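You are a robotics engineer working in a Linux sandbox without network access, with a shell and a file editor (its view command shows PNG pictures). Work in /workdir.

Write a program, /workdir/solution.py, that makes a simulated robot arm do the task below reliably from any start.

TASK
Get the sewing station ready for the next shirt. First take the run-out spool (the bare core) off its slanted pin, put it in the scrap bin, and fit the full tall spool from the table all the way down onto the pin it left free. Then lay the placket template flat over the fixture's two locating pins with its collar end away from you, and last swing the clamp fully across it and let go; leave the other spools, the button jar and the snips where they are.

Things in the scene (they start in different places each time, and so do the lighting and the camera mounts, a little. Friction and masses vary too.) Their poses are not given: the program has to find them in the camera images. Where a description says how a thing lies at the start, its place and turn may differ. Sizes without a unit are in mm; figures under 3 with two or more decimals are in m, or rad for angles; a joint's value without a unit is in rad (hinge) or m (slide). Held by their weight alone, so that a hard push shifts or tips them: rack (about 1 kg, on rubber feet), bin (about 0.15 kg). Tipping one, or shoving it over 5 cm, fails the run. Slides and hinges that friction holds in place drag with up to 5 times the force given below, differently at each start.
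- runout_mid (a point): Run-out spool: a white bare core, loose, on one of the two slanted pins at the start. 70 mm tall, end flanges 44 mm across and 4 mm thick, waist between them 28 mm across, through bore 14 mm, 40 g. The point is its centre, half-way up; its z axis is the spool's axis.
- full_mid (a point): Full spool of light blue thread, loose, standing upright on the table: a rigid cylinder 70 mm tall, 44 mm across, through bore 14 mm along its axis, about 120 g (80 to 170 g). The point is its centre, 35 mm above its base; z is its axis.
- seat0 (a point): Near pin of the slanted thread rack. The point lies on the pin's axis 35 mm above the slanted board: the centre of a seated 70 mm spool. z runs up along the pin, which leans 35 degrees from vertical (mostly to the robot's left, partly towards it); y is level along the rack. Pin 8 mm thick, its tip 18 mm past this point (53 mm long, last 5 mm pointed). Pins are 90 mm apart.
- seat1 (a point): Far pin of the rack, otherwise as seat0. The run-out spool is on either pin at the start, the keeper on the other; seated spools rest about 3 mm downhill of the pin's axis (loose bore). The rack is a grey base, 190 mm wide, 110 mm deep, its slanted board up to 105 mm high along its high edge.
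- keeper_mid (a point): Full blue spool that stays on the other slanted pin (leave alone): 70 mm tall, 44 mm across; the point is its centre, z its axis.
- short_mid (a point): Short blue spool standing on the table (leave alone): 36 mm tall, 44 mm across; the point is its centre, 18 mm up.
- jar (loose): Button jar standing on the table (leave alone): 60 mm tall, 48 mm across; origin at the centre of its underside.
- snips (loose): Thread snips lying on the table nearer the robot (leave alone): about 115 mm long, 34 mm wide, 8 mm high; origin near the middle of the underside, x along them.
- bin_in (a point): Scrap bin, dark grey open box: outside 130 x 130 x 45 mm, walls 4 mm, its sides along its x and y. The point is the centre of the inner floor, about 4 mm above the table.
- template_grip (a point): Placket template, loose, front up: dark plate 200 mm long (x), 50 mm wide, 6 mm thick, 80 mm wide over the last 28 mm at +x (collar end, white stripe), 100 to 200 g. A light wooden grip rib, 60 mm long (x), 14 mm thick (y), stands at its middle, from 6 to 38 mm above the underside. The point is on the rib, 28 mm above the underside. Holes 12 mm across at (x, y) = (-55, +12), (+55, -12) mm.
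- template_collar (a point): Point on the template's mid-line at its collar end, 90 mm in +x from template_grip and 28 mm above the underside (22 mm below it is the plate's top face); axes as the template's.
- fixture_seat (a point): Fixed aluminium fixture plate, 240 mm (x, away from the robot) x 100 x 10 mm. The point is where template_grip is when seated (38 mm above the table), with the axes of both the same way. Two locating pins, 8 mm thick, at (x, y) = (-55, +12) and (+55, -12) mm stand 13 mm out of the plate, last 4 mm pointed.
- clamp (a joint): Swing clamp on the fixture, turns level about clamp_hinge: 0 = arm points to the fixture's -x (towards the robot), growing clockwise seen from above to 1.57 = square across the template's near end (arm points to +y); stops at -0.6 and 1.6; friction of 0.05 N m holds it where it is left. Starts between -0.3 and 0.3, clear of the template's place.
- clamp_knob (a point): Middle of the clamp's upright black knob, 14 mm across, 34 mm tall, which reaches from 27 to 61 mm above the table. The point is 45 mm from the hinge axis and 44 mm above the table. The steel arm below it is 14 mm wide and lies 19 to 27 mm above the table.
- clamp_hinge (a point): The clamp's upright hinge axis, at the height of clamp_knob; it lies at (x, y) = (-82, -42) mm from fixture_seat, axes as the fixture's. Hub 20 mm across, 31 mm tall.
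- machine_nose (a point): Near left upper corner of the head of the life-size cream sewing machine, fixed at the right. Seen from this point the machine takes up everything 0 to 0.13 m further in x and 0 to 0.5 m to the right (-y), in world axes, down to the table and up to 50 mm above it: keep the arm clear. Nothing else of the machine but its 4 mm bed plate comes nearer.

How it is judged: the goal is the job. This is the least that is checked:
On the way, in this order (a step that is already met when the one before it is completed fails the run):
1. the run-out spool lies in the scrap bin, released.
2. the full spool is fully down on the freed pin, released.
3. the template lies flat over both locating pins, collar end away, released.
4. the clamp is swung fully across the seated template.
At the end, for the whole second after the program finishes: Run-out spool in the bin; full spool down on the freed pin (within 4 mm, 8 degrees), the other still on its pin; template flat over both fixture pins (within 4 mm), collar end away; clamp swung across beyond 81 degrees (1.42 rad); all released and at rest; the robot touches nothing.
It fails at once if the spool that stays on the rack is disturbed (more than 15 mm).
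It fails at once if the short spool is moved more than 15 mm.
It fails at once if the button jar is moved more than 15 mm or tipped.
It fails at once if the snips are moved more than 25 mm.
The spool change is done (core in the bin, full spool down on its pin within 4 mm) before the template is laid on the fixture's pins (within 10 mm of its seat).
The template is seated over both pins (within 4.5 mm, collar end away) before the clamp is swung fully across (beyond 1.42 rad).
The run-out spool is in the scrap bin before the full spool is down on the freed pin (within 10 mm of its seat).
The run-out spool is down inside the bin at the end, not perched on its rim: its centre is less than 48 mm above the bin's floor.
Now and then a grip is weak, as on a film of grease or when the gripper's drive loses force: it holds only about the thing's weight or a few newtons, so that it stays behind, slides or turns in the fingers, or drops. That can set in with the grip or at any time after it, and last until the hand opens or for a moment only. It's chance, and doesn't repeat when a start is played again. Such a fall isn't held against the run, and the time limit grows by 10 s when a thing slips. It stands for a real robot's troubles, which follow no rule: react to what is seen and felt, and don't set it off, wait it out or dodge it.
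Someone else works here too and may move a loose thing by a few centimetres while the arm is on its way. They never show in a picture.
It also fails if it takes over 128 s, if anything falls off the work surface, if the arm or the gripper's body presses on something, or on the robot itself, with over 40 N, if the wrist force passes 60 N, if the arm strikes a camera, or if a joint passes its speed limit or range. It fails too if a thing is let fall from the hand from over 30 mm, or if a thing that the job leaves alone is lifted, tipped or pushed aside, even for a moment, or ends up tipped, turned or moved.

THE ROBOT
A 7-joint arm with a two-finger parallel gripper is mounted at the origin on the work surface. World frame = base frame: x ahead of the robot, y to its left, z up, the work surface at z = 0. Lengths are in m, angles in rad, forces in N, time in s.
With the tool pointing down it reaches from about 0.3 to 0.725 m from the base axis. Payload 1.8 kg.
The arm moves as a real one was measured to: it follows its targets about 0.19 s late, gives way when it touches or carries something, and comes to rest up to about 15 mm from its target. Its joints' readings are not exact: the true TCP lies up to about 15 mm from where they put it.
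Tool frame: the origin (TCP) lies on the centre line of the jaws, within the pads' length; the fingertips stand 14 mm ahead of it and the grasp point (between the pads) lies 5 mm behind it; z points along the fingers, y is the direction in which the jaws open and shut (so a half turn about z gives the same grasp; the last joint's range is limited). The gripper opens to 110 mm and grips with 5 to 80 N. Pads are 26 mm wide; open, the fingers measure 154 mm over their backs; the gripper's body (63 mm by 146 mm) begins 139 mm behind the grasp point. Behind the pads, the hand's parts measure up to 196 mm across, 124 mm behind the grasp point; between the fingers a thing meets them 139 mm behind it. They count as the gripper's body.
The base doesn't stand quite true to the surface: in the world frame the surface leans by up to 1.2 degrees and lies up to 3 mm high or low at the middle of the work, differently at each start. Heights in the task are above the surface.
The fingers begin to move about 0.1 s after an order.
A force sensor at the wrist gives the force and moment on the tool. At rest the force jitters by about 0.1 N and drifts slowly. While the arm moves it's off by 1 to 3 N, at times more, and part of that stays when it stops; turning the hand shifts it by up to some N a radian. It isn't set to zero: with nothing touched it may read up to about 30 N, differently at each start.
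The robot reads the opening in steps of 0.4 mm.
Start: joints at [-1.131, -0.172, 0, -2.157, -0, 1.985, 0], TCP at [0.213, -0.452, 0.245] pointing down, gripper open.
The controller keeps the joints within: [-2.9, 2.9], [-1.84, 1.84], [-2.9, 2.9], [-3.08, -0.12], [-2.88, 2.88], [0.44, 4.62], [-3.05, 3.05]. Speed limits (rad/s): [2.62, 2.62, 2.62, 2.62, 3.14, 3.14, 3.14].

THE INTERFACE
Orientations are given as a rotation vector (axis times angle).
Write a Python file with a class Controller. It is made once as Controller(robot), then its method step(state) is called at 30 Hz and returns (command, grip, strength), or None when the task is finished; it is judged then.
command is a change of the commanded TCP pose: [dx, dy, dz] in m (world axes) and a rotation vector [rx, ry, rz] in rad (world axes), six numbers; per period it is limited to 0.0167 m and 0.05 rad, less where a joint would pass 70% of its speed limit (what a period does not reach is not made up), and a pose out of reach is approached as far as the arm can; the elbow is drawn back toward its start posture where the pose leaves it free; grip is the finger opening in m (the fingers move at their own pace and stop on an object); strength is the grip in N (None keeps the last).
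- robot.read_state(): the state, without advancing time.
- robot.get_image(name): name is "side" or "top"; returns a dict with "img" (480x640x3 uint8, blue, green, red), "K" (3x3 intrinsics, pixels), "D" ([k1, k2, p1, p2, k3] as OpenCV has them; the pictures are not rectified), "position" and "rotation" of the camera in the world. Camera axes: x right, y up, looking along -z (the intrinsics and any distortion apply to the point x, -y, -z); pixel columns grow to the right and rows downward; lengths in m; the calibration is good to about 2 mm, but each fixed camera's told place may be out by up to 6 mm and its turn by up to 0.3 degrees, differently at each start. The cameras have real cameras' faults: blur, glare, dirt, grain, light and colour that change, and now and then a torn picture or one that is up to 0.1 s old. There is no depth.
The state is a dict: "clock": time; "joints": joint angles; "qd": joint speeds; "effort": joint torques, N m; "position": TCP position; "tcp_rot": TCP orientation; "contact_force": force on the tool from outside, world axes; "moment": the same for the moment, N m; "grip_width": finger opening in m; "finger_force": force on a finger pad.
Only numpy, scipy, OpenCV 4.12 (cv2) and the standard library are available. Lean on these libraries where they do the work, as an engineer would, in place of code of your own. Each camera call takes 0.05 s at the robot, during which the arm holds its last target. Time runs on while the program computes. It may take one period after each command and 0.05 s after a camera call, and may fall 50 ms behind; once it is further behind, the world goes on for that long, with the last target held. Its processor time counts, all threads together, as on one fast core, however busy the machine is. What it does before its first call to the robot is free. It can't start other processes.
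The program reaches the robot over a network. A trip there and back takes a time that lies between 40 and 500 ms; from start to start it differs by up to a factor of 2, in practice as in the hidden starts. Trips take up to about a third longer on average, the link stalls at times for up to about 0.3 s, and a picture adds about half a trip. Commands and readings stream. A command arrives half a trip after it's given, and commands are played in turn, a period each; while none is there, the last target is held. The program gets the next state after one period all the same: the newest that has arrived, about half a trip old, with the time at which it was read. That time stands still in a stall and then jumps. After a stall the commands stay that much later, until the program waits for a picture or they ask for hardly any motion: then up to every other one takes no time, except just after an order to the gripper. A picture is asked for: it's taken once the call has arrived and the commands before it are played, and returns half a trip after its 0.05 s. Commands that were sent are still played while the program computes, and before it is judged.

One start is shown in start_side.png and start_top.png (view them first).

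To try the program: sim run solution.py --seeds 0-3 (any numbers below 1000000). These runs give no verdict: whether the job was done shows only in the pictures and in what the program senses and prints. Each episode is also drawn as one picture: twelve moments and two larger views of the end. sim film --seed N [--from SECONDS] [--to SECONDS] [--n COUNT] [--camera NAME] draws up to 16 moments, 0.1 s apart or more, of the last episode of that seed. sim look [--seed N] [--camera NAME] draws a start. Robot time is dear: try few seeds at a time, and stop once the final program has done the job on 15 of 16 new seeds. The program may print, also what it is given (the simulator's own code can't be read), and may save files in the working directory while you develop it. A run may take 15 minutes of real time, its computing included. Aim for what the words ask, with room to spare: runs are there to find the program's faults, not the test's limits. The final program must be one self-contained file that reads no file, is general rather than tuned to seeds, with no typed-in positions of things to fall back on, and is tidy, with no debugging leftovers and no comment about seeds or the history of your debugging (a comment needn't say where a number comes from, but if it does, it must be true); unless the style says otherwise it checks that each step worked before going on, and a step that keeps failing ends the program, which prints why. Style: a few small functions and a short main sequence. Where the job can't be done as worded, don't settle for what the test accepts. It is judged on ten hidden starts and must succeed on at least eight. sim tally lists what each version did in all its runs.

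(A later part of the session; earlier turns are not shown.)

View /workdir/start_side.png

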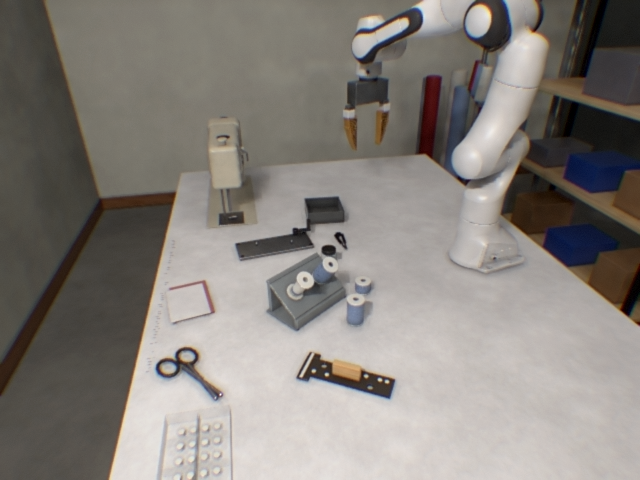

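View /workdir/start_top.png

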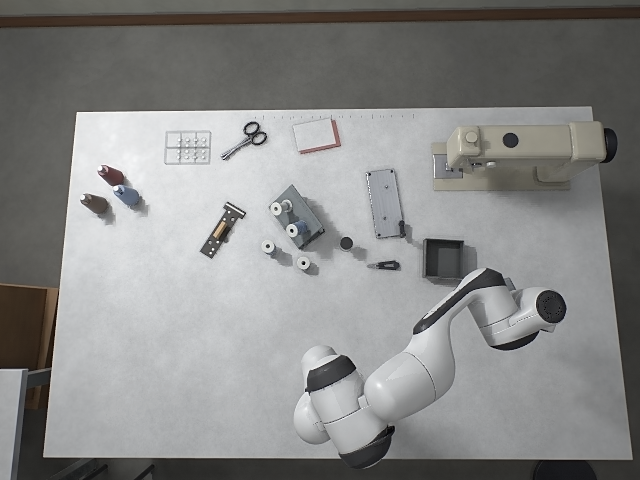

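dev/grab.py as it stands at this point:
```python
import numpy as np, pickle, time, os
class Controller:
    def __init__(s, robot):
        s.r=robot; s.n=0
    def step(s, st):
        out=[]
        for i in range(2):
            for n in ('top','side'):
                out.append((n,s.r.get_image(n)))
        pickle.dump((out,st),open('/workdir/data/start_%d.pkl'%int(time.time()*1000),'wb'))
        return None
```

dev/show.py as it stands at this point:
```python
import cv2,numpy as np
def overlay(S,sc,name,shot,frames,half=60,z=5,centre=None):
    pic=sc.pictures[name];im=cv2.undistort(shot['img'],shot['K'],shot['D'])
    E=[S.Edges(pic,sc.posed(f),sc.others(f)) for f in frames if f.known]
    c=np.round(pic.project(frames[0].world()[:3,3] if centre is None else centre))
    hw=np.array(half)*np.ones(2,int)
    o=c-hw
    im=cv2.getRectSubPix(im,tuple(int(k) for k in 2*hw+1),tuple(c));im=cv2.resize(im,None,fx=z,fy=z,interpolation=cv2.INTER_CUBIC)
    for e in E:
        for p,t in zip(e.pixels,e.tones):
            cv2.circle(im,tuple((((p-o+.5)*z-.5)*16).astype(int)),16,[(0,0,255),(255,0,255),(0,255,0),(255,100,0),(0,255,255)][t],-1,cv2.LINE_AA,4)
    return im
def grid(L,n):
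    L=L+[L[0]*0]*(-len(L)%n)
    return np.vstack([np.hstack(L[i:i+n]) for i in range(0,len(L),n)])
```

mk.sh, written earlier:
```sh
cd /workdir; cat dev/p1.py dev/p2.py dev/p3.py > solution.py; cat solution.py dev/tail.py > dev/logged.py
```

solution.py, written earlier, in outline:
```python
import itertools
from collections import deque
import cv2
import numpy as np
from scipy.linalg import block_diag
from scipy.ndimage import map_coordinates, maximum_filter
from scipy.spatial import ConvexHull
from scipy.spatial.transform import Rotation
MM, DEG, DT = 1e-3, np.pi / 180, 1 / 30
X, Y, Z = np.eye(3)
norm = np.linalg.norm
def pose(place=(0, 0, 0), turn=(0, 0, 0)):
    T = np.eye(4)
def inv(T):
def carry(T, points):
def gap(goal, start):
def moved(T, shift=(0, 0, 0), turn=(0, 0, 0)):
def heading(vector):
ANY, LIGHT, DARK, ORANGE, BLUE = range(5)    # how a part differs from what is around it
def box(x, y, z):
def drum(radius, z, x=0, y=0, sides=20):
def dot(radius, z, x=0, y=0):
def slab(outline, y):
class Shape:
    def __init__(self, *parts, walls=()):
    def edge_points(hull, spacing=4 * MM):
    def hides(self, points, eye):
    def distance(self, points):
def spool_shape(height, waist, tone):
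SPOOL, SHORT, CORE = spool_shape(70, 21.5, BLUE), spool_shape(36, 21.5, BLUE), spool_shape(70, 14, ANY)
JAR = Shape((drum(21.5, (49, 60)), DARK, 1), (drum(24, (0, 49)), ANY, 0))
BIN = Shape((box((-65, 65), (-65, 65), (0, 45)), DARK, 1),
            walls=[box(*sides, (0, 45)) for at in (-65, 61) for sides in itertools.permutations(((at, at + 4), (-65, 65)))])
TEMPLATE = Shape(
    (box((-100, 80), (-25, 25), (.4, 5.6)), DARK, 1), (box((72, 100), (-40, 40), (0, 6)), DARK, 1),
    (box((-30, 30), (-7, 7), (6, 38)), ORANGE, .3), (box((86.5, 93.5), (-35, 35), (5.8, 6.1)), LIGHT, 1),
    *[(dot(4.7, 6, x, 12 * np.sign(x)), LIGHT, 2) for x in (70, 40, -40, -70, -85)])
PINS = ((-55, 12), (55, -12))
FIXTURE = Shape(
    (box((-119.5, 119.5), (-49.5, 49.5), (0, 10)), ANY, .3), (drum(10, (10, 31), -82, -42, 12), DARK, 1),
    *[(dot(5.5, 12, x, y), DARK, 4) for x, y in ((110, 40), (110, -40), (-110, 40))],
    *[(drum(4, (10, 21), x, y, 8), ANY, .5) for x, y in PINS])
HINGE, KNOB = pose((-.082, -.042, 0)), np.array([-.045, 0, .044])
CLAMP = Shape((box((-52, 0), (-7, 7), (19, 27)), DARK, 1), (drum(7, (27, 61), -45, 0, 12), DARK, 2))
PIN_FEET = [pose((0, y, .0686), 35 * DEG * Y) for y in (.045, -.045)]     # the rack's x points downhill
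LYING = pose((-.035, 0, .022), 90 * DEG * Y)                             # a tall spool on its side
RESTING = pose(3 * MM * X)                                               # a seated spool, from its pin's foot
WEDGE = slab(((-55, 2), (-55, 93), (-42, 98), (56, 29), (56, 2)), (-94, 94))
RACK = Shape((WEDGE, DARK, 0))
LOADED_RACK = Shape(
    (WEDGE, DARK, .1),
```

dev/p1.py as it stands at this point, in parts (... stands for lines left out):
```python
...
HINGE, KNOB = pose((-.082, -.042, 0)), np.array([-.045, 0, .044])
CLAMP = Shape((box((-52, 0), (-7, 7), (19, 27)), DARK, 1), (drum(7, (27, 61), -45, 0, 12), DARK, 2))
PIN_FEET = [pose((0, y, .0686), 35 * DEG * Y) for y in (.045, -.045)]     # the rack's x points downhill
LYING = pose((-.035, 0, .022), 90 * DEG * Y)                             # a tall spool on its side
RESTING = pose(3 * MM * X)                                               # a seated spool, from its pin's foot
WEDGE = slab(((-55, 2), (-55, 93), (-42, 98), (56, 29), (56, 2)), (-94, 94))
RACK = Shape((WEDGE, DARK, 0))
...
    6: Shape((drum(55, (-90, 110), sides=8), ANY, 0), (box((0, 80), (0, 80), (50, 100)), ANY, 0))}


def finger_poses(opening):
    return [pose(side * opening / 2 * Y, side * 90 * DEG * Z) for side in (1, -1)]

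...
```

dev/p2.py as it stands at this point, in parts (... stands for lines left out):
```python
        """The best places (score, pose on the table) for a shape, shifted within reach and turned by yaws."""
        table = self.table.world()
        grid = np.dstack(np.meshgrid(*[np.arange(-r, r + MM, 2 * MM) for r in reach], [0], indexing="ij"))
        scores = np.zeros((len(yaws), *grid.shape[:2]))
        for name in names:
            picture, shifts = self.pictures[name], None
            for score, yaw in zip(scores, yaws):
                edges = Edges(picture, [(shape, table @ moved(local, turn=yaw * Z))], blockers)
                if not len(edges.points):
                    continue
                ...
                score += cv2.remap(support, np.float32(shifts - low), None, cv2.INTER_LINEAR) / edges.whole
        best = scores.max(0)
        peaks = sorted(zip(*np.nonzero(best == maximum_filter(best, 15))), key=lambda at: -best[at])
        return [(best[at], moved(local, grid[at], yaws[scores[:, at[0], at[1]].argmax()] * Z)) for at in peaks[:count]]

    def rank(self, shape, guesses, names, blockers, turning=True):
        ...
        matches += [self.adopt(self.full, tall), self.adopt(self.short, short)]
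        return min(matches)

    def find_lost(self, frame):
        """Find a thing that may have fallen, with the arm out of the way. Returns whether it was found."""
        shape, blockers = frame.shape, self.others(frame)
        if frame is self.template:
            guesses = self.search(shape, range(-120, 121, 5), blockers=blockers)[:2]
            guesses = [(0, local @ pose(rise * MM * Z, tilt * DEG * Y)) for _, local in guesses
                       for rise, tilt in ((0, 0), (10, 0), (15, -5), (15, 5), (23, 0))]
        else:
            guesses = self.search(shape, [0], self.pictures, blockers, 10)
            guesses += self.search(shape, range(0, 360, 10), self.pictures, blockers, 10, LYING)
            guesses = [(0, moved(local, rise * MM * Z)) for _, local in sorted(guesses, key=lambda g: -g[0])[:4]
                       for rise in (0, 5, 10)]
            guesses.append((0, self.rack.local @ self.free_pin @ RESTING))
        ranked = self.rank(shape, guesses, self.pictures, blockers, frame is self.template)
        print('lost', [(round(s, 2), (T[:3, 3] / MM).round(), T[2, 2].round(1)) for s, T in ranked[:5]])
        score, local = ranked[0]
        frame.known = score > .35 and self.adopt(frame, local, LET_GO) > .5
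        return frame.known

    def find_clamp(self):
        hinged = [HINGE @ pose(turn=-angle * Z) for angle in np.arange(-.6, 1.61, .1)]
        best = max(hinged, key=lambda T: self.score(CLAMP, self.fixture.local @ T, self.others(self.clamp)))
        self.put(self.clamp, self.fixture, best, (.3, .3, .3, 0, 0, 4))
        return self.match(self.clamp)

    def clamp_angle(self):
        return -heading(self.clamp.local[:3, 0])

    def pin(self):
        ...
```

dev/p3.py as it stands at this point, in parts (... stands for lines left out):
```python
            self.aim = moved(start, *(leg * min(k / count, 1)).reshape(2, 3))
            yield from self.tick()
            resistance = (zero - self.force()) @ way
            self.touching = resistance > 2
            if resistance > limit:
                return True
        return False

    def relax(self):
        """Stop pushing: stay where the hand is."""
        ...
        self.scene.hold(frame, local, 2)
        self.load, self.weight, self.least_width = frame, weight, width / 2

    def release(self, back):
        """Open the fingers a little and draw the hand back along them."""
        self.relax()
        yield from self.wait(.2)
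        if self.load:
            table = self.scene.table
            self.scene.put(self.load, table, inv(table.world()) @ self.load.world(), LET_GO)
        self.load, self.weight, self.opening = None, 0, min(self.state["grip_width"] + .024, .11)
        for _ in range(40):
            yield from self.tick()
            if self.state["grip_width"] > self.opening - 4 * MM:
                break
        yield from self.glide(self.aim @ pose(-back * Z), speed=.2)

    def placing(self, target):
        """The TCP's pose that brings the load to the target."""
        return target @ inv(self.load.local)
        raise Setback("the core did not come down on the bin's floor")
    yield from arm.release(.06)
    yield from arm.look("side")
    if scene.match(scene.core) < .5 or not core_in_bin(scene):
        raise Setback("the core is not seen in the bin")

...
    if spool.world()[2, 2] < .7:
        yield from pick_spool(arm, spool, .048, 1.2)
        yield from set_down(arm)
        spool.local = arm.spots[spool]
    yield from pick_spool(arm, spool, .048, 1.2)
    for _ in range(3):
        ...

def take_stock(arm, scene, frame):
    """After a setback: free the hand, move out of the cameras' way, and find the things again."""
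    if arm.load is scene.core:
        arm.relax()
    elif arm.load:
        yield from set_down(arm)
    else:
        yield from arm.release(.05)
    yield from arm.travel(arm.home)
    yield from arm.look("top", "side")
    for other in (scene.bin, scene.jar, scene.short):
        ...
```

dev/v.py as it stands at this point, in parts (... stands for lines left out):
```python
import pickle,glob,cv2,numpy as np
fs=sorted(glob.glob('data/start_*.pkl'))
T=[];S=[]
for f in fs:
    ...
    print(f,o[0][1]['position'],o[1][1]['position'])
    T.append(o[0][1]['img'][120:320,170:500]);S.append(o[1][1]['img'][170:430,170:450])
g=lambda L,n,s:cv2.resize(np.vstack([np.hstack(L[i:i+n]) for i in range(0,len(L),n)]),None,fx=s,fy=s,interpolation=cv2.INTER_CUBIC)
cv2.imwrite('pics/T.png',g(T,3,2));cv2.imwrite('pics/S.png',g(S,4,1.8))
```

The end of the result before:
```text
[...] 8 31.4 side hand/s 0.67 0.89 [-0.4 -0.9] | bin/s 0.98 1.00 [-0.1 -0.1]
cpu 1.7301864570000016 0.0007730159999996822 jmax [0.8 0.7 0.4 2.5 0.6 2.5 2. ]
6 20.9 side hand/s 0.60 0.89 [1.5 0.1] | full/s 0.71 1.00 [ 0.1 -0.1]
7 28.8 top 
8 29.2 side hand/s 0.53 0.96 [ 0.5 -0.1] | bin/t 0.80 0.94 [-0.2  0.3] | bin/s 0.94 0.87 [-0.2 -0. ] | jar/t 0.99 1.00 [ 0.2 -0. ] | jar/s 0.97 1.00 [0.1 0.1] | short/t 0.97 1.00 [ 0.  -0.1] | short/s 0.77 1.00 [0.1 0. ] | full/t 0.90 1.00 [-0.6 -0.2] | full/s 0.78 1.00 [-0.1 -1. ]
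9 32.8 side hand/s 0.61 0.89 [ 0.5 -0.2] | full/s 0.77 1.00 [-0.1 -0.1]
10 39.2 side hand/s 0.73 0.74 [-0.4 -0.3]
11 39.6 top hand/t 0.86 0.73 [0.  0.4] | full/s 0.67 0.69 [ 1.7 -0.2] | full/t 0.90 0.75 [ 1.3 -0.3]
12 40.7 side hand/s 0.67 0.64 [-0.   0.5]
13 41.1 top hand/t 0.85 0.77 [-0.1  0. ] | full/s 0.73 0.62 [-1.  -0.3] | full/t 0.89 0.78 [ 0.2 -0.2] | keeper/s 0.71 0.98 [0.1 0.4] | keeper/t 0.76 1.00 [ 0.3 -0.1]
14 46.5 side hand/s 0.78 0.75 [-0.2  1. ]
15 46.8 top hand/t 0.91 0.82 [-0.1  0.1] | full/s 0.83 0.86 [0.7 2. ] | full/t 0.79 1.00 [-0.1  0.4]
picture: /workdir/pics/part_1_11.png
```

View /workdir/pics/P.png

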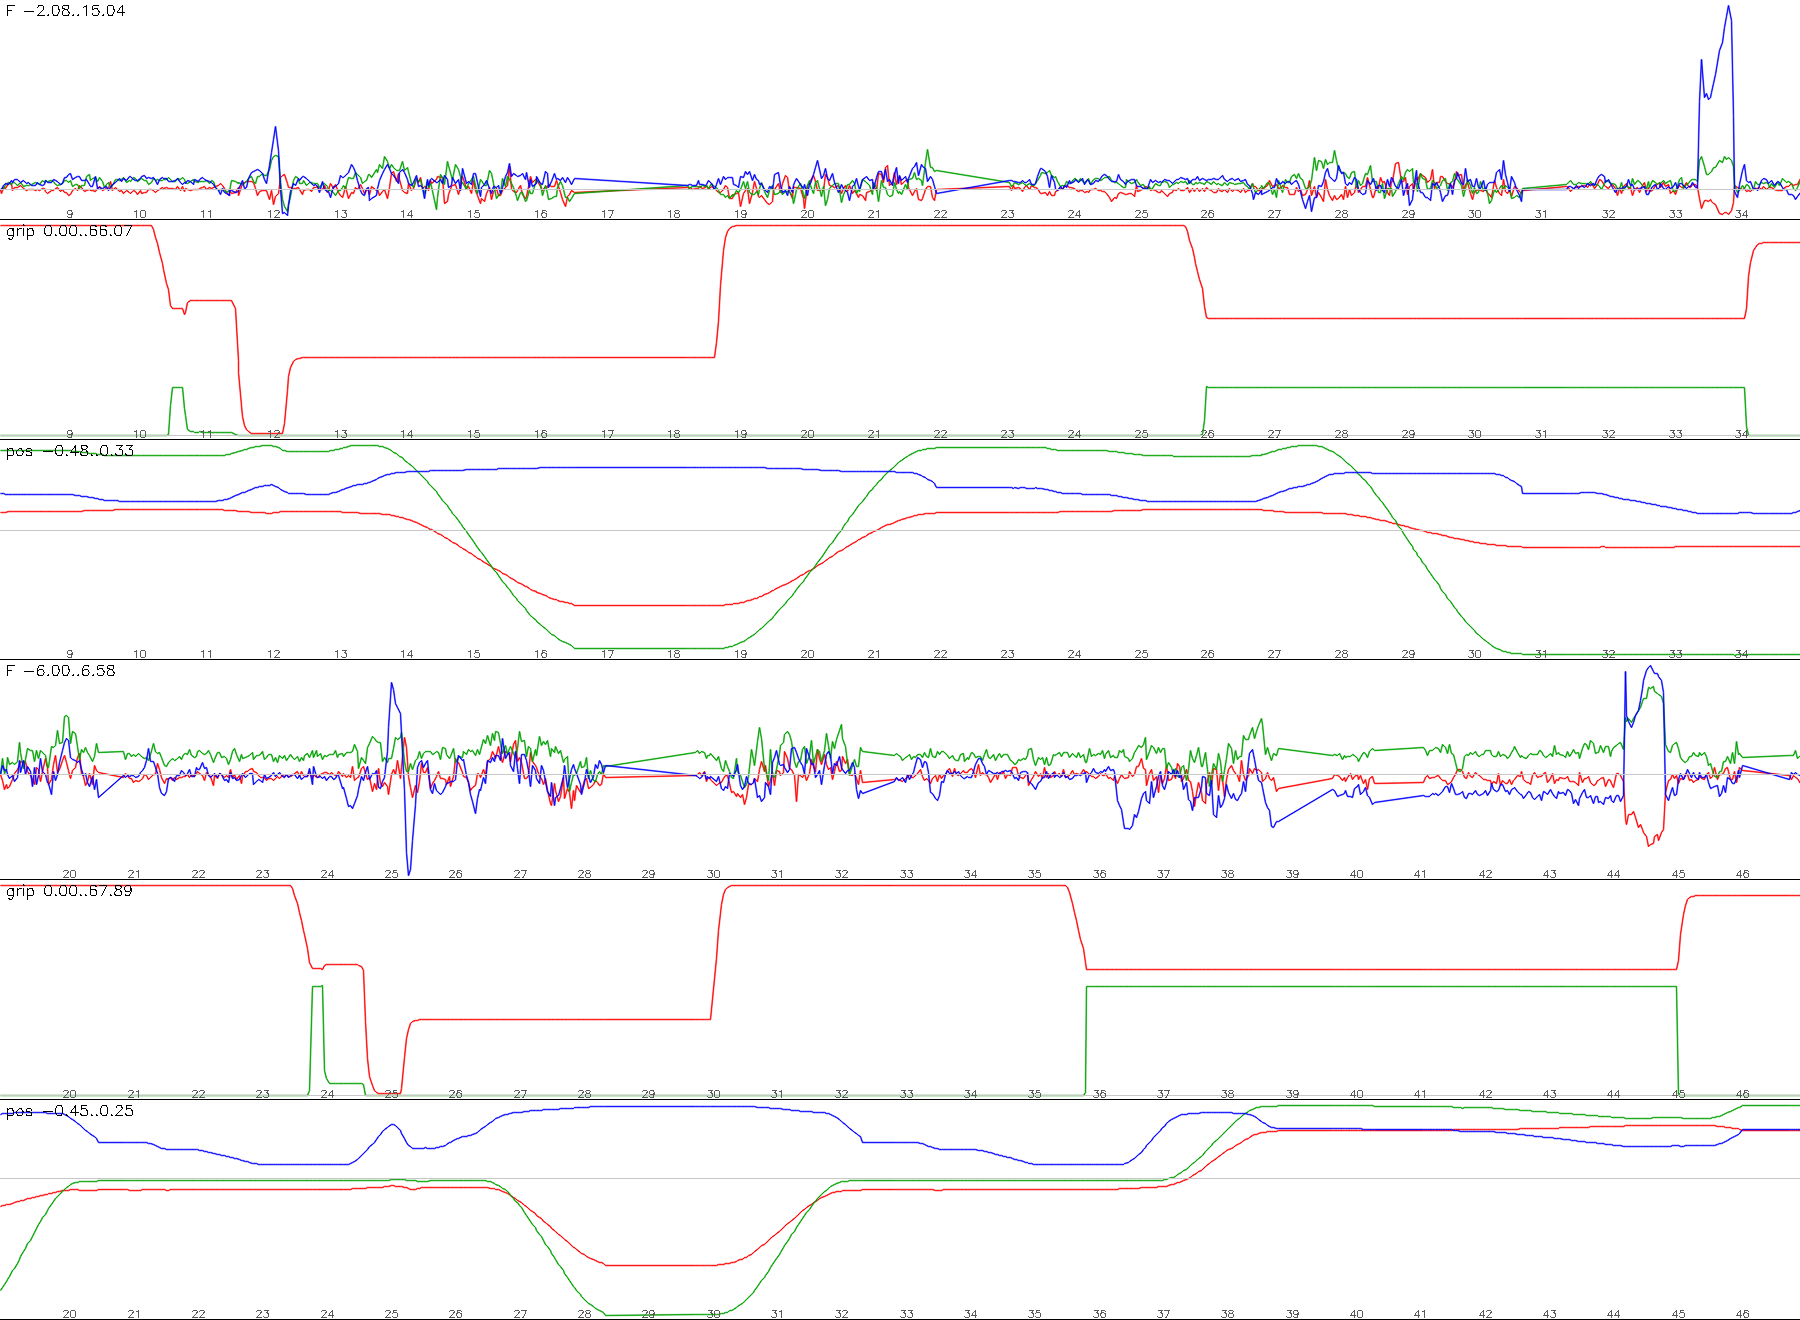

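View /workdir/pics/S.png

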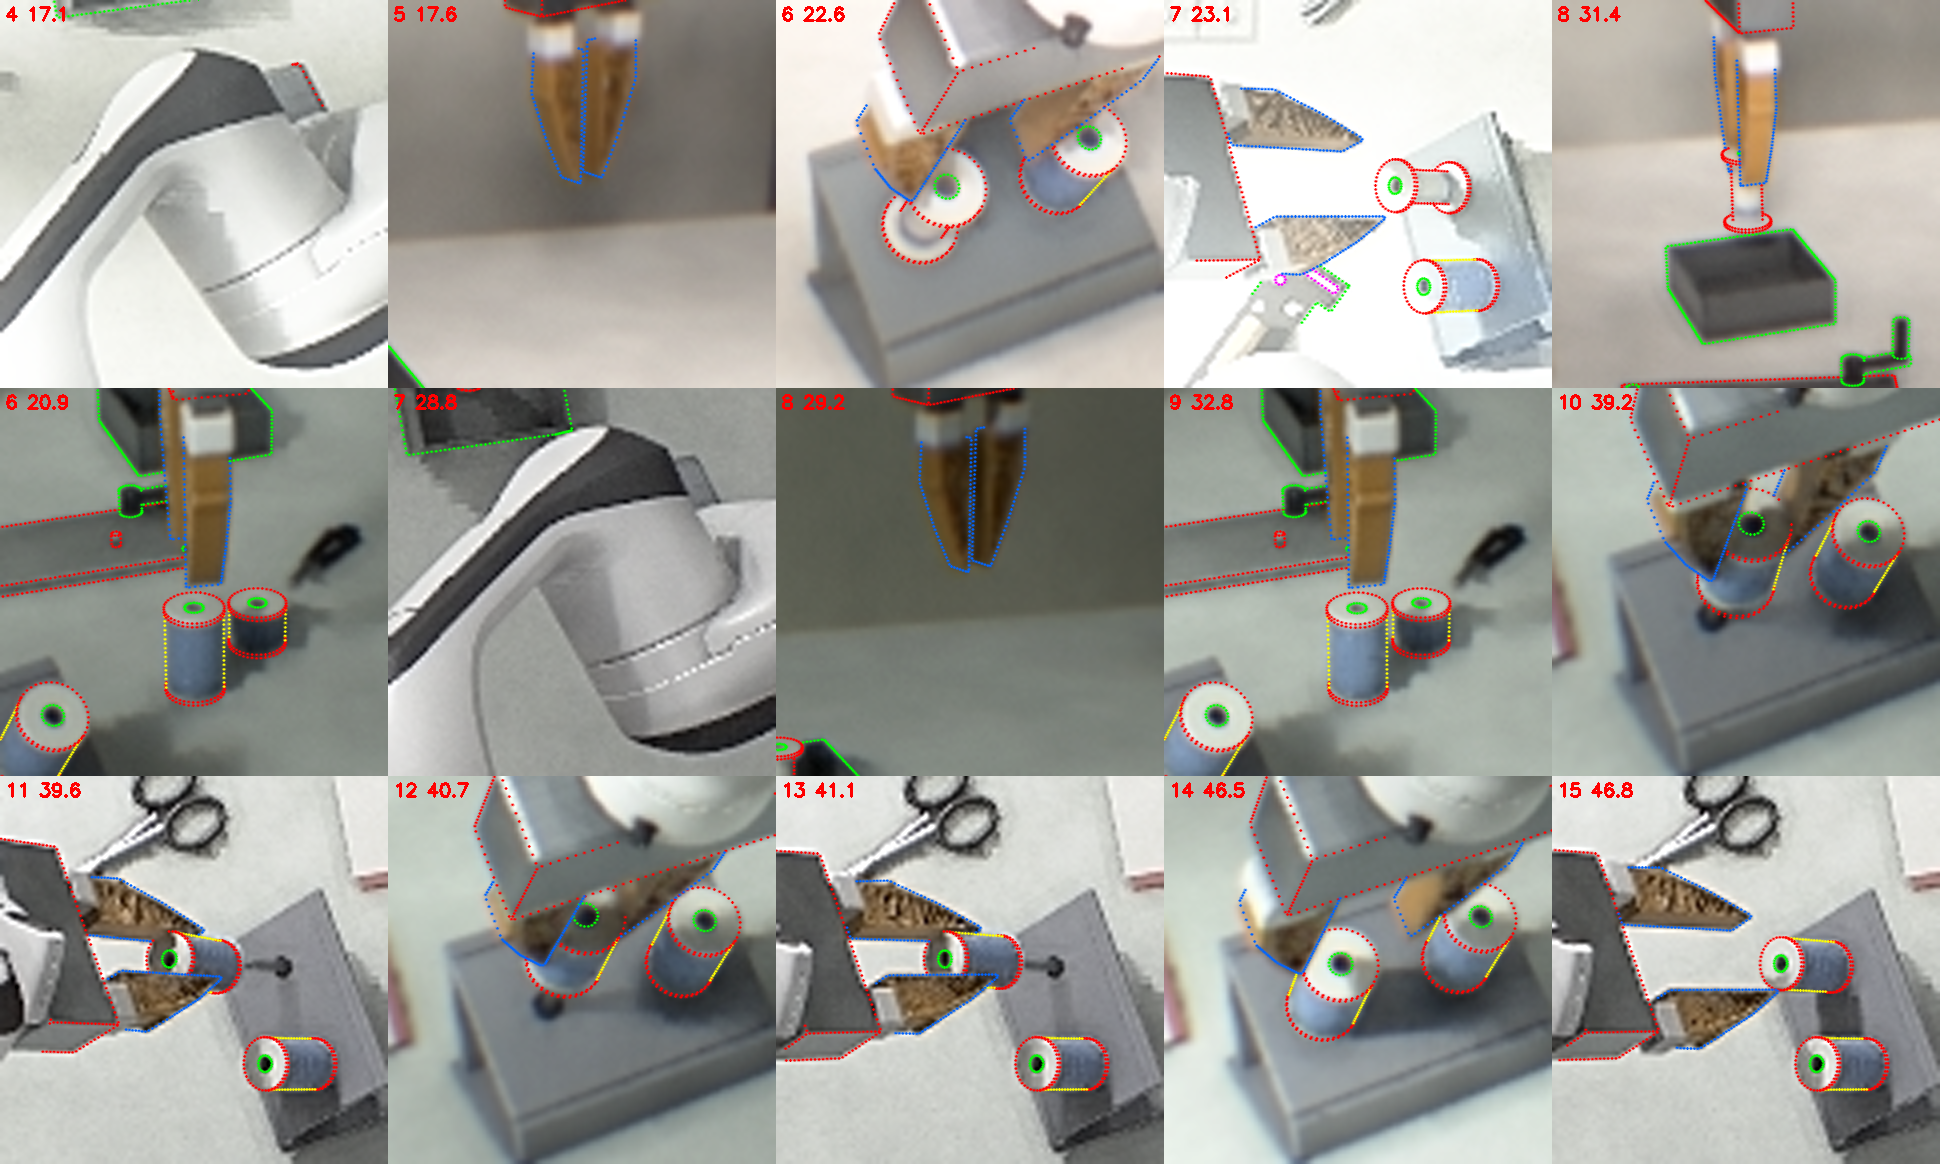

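```bash
cd /workdir; python3 - <<'E'
s=open('dev/p1.py').read()
s=s.replace("LYING = pose((-.035, 0, .022), 90 * DEG * Y)                             # a tall spool on its side\n","")
s=s.replace('''def finger_poses''','''def toppled(tilt):
    """A tall spool that touches the ground and leans by tilt (degrees), its centre over the origin."""
    return pose((.022 * np.sin(tilt * DEG) + .035 * np.cos(tilt * DEG)) * Z, tilt * DEG * Y) @ pose(-.035 * Z)


def finger_poses''')
open('dev/p1.py','w').write(s)

s=open('dev/p2.py').read()
a=s.index('    def find_lost');b=s.index('    def find_clamp')
s=s[:a]+'''    def find_lost(self, frame):
        """Find a thing that may have fallen, with the arm out of the way. Returns whether it was found."""
        shape, blockers, both = frame.shape, self.others(frame), self.pictures
        if frame is self.template:
            flat = self.search(shape, range(-120, 121, 5), both, blockers)
            propped = [moved(flat[0][1] @ pose(turn=tilt * DEG * Y), rise * MM * Z)
                       for rise, tilt in ((10, 0), (15, -5), (15, 5), (23, 0))]
        else:
            flat = (self.search(shape, [0], both, blockers, 10)
                    + self.search(shape, range(0, 360, 10), both, blockers, 16, toppled(90)))
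            flat = sorted((guess for guess in flat if self.is_vacant(guess[1], blockers)), key=lambda guess: -guess[0])
            propped = [self.rack.local @ self.free_pin @ RESTING] + [moved(T, .01 * Z) for _, T in flat[:2]]
            propped += [self.survey(shape, moved(toppled(tilt), self.bin.local[:3, 3] + .004 * Z), (.04, .04),
                                    np.arange(0, 360, 20) * DEG, both, blockers)[0][1]
                        for tilt in (0, 25, 45, 65, 90) if frame is self.core]
        propped = self.rank(shape, [(0, T) for T in propped], both, blockers, frame is self.template)
        print('lost', *[[(round(s, 2), (T[:3, 3] / MM).round(), T[2, 2].round(1)) for s, T in ranked[:3]] for ranked in (flat, propped)])
        (score, local), spread = (flat[0], ON_TABLE) if flat and flat[0][0] > propped[0][0] else (propped[0], LET_GO)
        frame.known = score > .4 and self.adopt(frame, local, spread) > .5
        return frame.known

    def is_vacant(self, local, blockers):
        """Whether a tall spool could be at this pose on the table without being inside another thing."""
        axis = carry(self.table.world() @ local, np.outer((.01, .035, .06), Z))
        return all(shape.distance(carry(inv(T), axis)).min() > .008 for shape, T in blockers)

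'''+s[b:]
s=s.replace('''            for score, yaw in zip(scores, yaws):
                edges = Edges(picture, [(shape, table @ moved(local, turn=yaw * Z))], blockers)''','''            for score, T in zip(scores, turned):
                edges = Edges(picture, [(shape, table @ T)], blockers)''')
s=s.replace('''        scores = np.zeros((len(yaws), *grid.shape[:2]))
''','''        pivot = pose(carry(local, .035 * Z))
        turned = [pivot @ pose(turn=yaw * Z) @ inv(pivot) @ local for yaw in yaws]
        scores = np.zeros((len(yaws), *grid.shape[:2]))
''')
s=s.replace("moved(local, grid[at], yaws[scores[:, at[0], at[1]].argmax()] * Z))","moved(turned[scores[:, at[0], at[1]].argmax()], grid[at]))")
open('dev/p2.py','w').write(s)

s=open('dev/p3.py').read()
a=s.index('    def grip(');b=s.index('    def take(')
s=s[:a]+'''    def open(self, width):
        self.opening = width
        for _ in range(40):
            yield from self.tick()
            if self.state["grip_width"] > width - 4 * MM:
                return

    def squeeze(self, width):
        """Close gently until the fingers have stood still for a moment."""
        last, since = np.inf, 0
        for _ in range(75):
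            self.opening = self.opening - 3 * MM if self.opening > width else 0
            yield from self.tick()
            now = self.state["grip_width"]
            if abs(now - last) > .5 * MM or now > width + 4 * MM:
                last, since = now, self.state["clock"]
            elif self.state["clock"] - since > .25:
                return

    def grip(self, width, strength):
        """Grip a thing of the given width, afresh if the grip feels weak. The pads give by a few mm."""
        self.strength, self.touching, wide = strength, True, self.opening
        for _ in range(3):
            yield from self.squeeze(width)
            closed = self.state["grip_width"]
            print('grip', closed, self.state['finger_force'])
            if not .6 * width < closed < width + 4 * MM:
                raise Setback(f"the fingers closed to {closed / MM:.0f} mm, not {width / MM:.0f} mm")
            if self.state["finger_force"] > .4 * strength:
                return self.relax()
            print("weak grip")
            yield from self.open(wide)
        raise Setback("the grip stays weak")

'''+s[b:]
a=s.index('    def release(');b=s.index('    def placing(')
s=s[:a]+'''    def release(self, back):
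        """Open the fingers a little and draw the hand back along them."""
        if self.touching:
            self.relax()
        yield from self.wait(.2)
        if self.load:
            table = self.scene.table
            self.scene.put(self.load, table, inv(table.world()) @ self.load.world(), LET_GO)
        self.load, self.weight = None, 0
        yield from self.open(max(self.opening, self.state["grip_width"] + .024))
        yield from self.glide(self.aim @ pose(-back * Z), speed=.2)

'''+s[b:]
s=s.replace("self.opening = width\n        for","self.opening = width = min(width, .11)\n        for")
s=s.replace("yield from self.open(max(self.opening, self.state[\"grip_width\"] + .024))","yield from self.open(self.opening or self.state[\"grip_width\"] + .024)")
s=s.replace('''            if resistance > limit:
                return True
        return False''','''            if resistance > limit:
                break
        self.touching = resistance > 2
        return resistance > limit''').replace("        self.touching = resistance > 2\n        return resistance","        return resistance")
s=s.replace('''    if scene.match(scene.core) < .5 or not core_in_bin''','''    scene.refind(scene.bin)
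    if scene.match(scene.core) < .5 or not core_in_bin''')
s=s.replace('''    if arm.load is scene.core:
        arm.relax()
    elif arm.load:
        yield from set_down(arm)
    else:
        yield from arm.release(.05)
''','''    if arm.touching:
        arm.relax()
    if not arm.load:
        yield from arm.release(.05)
    elif arm.load is not scene.core:
        yield from set_down(arm)
''')
s=s.replace("spool.local = arm.spots[spool]","scene.put(spool, scene.table, arm.spots[spool], ON_TABLE)")
open('dev/p3.py','w').write(s)
E
sh dev/mk.sh; sed -i 's/range(2)/range(1)/' dev/grab.py; sim run dev/grab.py --seeds 100-139 | grep -c ran
cat > dev/t2.py <<'E'
import pickle,glob,time,sys
sys.path.insert(0,'/workdir')
import solution as S,numpy as np,cv2
from show import *
from multiprocessing import Pool
def one(f):
    o,st=pickle.load(open(f,'rb'));sc=S.Scene();sc.set_arm(st);h=[]
    for n,d in o[:2]: sc.add_picture(n,d);h.append(sc.measure(sc.hand,n)[0])
    m=sc.find_everything()
    fr=[sc.template,sc.bin,sc.fixture,sc.clamp,sc.rack,sc.core,sc.keeper,sc.jar,sc.full,sc.short]
    seat=[sc.rack.local@f@S.RESTING for f in S.PIN_FEET];c=[sc.score(S.CORE,s)-sc.score(S.SPOOL,s) for s in seat]
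    sp=sum(sc.score(a,f.local,sc.others(sc.full,sc.short))*sg for a,f,sg in ((S.SPOOL,sc.full,1),(S.SHORT,sc.short,1)))
    sw=sum(sc.survey(a,f.local,(.012,.012),[0],sc.pictures,sc.others(sc.full,sc.short))[0][0] for a,f in ((S.SHORT,sc.full),(S.SPOOL,sc.short)))
    g=min(np.linalg.norm(S.gap(sc.full.local,f.local)[:2]) for f in (sc.short,sc.jar))
    return '%s min %.2f hand %.2f core %.2f tall %.2f-%.2f clamp %.2f near %.0f'%(f[-10:],m,h[1],abs(c[0]-c[1]),sp,sw,sc.clamp_angle(),g*1e3),overlay(S,sc,'side',o[1][1],fr,(110,95),1.8,np.array([.52,.1,0]))
R=Pool(4).map(one,sorted(glob.glob('data/start_*.pkl'))[12:])
for r in R: print(r[0])
cv2.imwrite('pics/S.png',grid([r[1] for r in R[:20]],5));cv2.imwrite('pics/T.png',grid([r[1] for r in R[20:]],5))
E
OMP_NUM_THREADS=1 python3 dev/t2.py; sim tally
```

View /workdir/pics/S.png

View /workdir/pics/T.png

```text
40
292008.pkl min 0.76 hand 0.74 core 0.30 tall 2.17-0.94 clamp 0.10 near 103
292114.pkl min 0.77 hand 0.74 core 0.26 tall 1.73-0.91 clamp 0.24 near 85
292175.pkl min 0.71 hand 0.65 core 0.27 tall 2.19-0.89 clamp -0.01 near 91
292430.pkl min 0.73 hand 0.66 core 0.27 tall 2.08-0.95 clamp 0.01 near 151
297871.pkl min 0.74 hand 0.76 core 0.23 tall 2.28-0.93 clamp 0.03 near 130
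298061.pkl min 0.65 hand 0.82 core 0.31 tall 1.72-0.82 clamp 0.01 near 202
298077.pkl min 0.69 hand 0.81 core 0.28 tall 1.79-0.90 clamp -0.17 near 74
298475.pkl min 0.72 hand 0.71 core 0.32 tall 2.13-1.00 clamp 0.10 near 92
303665.pkl min 0.71 hand 0.75 core 0.24 tall 1.62-0.88 clamp 0.17 near 124
303694.pkl min 0.79 hand 0.71 core 0.26 tall 1.96-1.02 clamp -0.13 near 262
303985.pkl min 0.72 hand 0.80 core 0.27 tall 2.02-0.92 clamp 0.12 near 148
304369.pkl min 0.72 hand 0.75 core 0.29 tall 2.02-0.87 clamp -0.18 near 204
309236.pkl min 0.74 hand 0.67 core 0.29 tall 2.17-0.90 clamp -0.21 near 139
309282.pkl min 0.69 hand 0.76 core 0.22 tall 1.99-0.68 clamp -0.30 near 216
309307.pkl min 0.70 hand 0.73 core 0.29 tall 2.15-0.85 clamp -0.08 near 78
310296.pkl min 0.76 hand 0.63 core 0.27 tall 1.89-0.89 clamp -0.20 near 96
314707.pkl min 0.72 hand 0.76 core 0.35 tall 1.99-0.88 clamp 0.11 near 232
314769.pkl min 0.66 hand 0.67 core 0.32 tall 1.81-0.73 clamp -0.27 near 116
315083.pkl min 0.68 hand 0.72 core 0.39 tall 2.21-0.89 clamp -0.05 near 189
316965.pkl min 0.69 hand 0.76 core 0.25 tall 2.01-0.88 clamp -0.08 near 76
320044.pkl min 0.71 hand 0.68 core 0.29 tall 2.12-0.80 clamp -0.18 near 173
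320567.pkl min 0.69 hand 0.75 core 0.29 tall 2.18-1.01 clamp 0.14 near 120
320571.pkl min 0.74 hand 0.72 core 0.31 tall 1.63-0.67 clamp 0.18 near 191
322169.pkl min 0.68 hand 0.69 core 0.21 tall 2.05-0.75 clamp -0.22 near 109
325433.pkl min 0.70 hand 0.69 core 0.29 tall 2.12-0.64 clamp 0.10 near 250
325875.pkl min 0.67 hand 0.66 core 0.21 tall 2.25-0.94 clamp -0.10 near 121
326235.pkl min 0.74 hand 0.51 core 0.40 tall 1.95-0.89 clamp 0.18 near 91
327831.pkl min 0.68 hand 0.76 core 0.22 tall 1.82-0.69 clamp 0.19 near 115
331130.pkl min 0.82 hand 0.74 core 0.32 tall 2.22-0.91 clamp 0.09 near 127
331245.pkl min 0.68 hand 0.69 core 0.30 tall 1.75-0.83 clamp 0.26 near 141
332270.pkl min 0.70 hand 0.74 core 0.37 tall 2.29-1.02 clamp 0.23 near 154
333574.pkl min 0.71 hand 0.76 core 0.29 tall 2.01-0.67 clamp 0.11 near 197
336703.pkl min 0.77 hand 0.65 core 0.35 tall 1.83-0.92 clamp -0.01 near 240
336823.pkl min 0.69 hand 0.56 core 0.32 tall 1.69-0.80 clamp -0.18 near 80
338596.pkl min 0.76 hand 0.67 core 0.21 tall 1.93-0.63 clamp 0.09 near 197
339553.pkl min 0.73 hand 0.84 core 0.29 tall 2.03-0.79 clamp 0.06 near 75
342460.pkl min 0.73 hand 0.69 core 0.25 tall 2.08-0.86 clamp -0.16 near 153
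342574.pkl min 0.78 hand 0.80 core 0.29 tall 2.24-0.98 clamp 0.20 near 173
344192.pkl min 0.76 hand 0.79 core 0.35 tall 2.00-0.86 clamp -0.11 near 110
345174.pkl min 0.77 hand 0.72 core 0.26 tall 2.01-0.95 clamp 0.20 near 158
version 1, dev/grab.py: 2 runs, on seeds 0-1; peak wrist force 0 N, highest fall 0 mm, largest shift of a thing to be left alone 0 mm
version 2, dev/grab.py: 10 runs, on seeds 2-11; peak wrist force 0 N, highest fall 0 mm, largest shift of a thing to be left alone 0 mm
version 3, dev/explore.py: 1 runs, on seeds 1; peak wrist force 3 N, highest fall 0 mm, largest shift of a thing to be left alone 0 mm
version 4, dev/logged.py: 1 runs, on seeds 0; peak wrist force 3 N, highest fall 0 mm, largest shift of a thing to be left alone 0 mm
version 5, dev/logged.py: 2 runs, on seeds 0-1; peak wrist force 13 N, highest fall 0 mm, largest shift of a thing to be left alone 0 mm
version 6, dev/logged.py: 4 runs, on seeds 2-5; peak wrist force 18 N, highest fall 1 mm, largest shift of a thing to be left alone 0 mm
version 7, dev/logged.py: 8 runs, on seeds 6-13; peak wrist force 15 N, highest fall 1 mm, largest shift of a thing to be left alone 0 mm
version 8, dev/grab.py: 40 runs, on seeds 100-139; peak wrist force 0 N, highest fall 0 mm, largest shift of a thing to be left alone 0 mm
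The program as it stands hasn't run.
```

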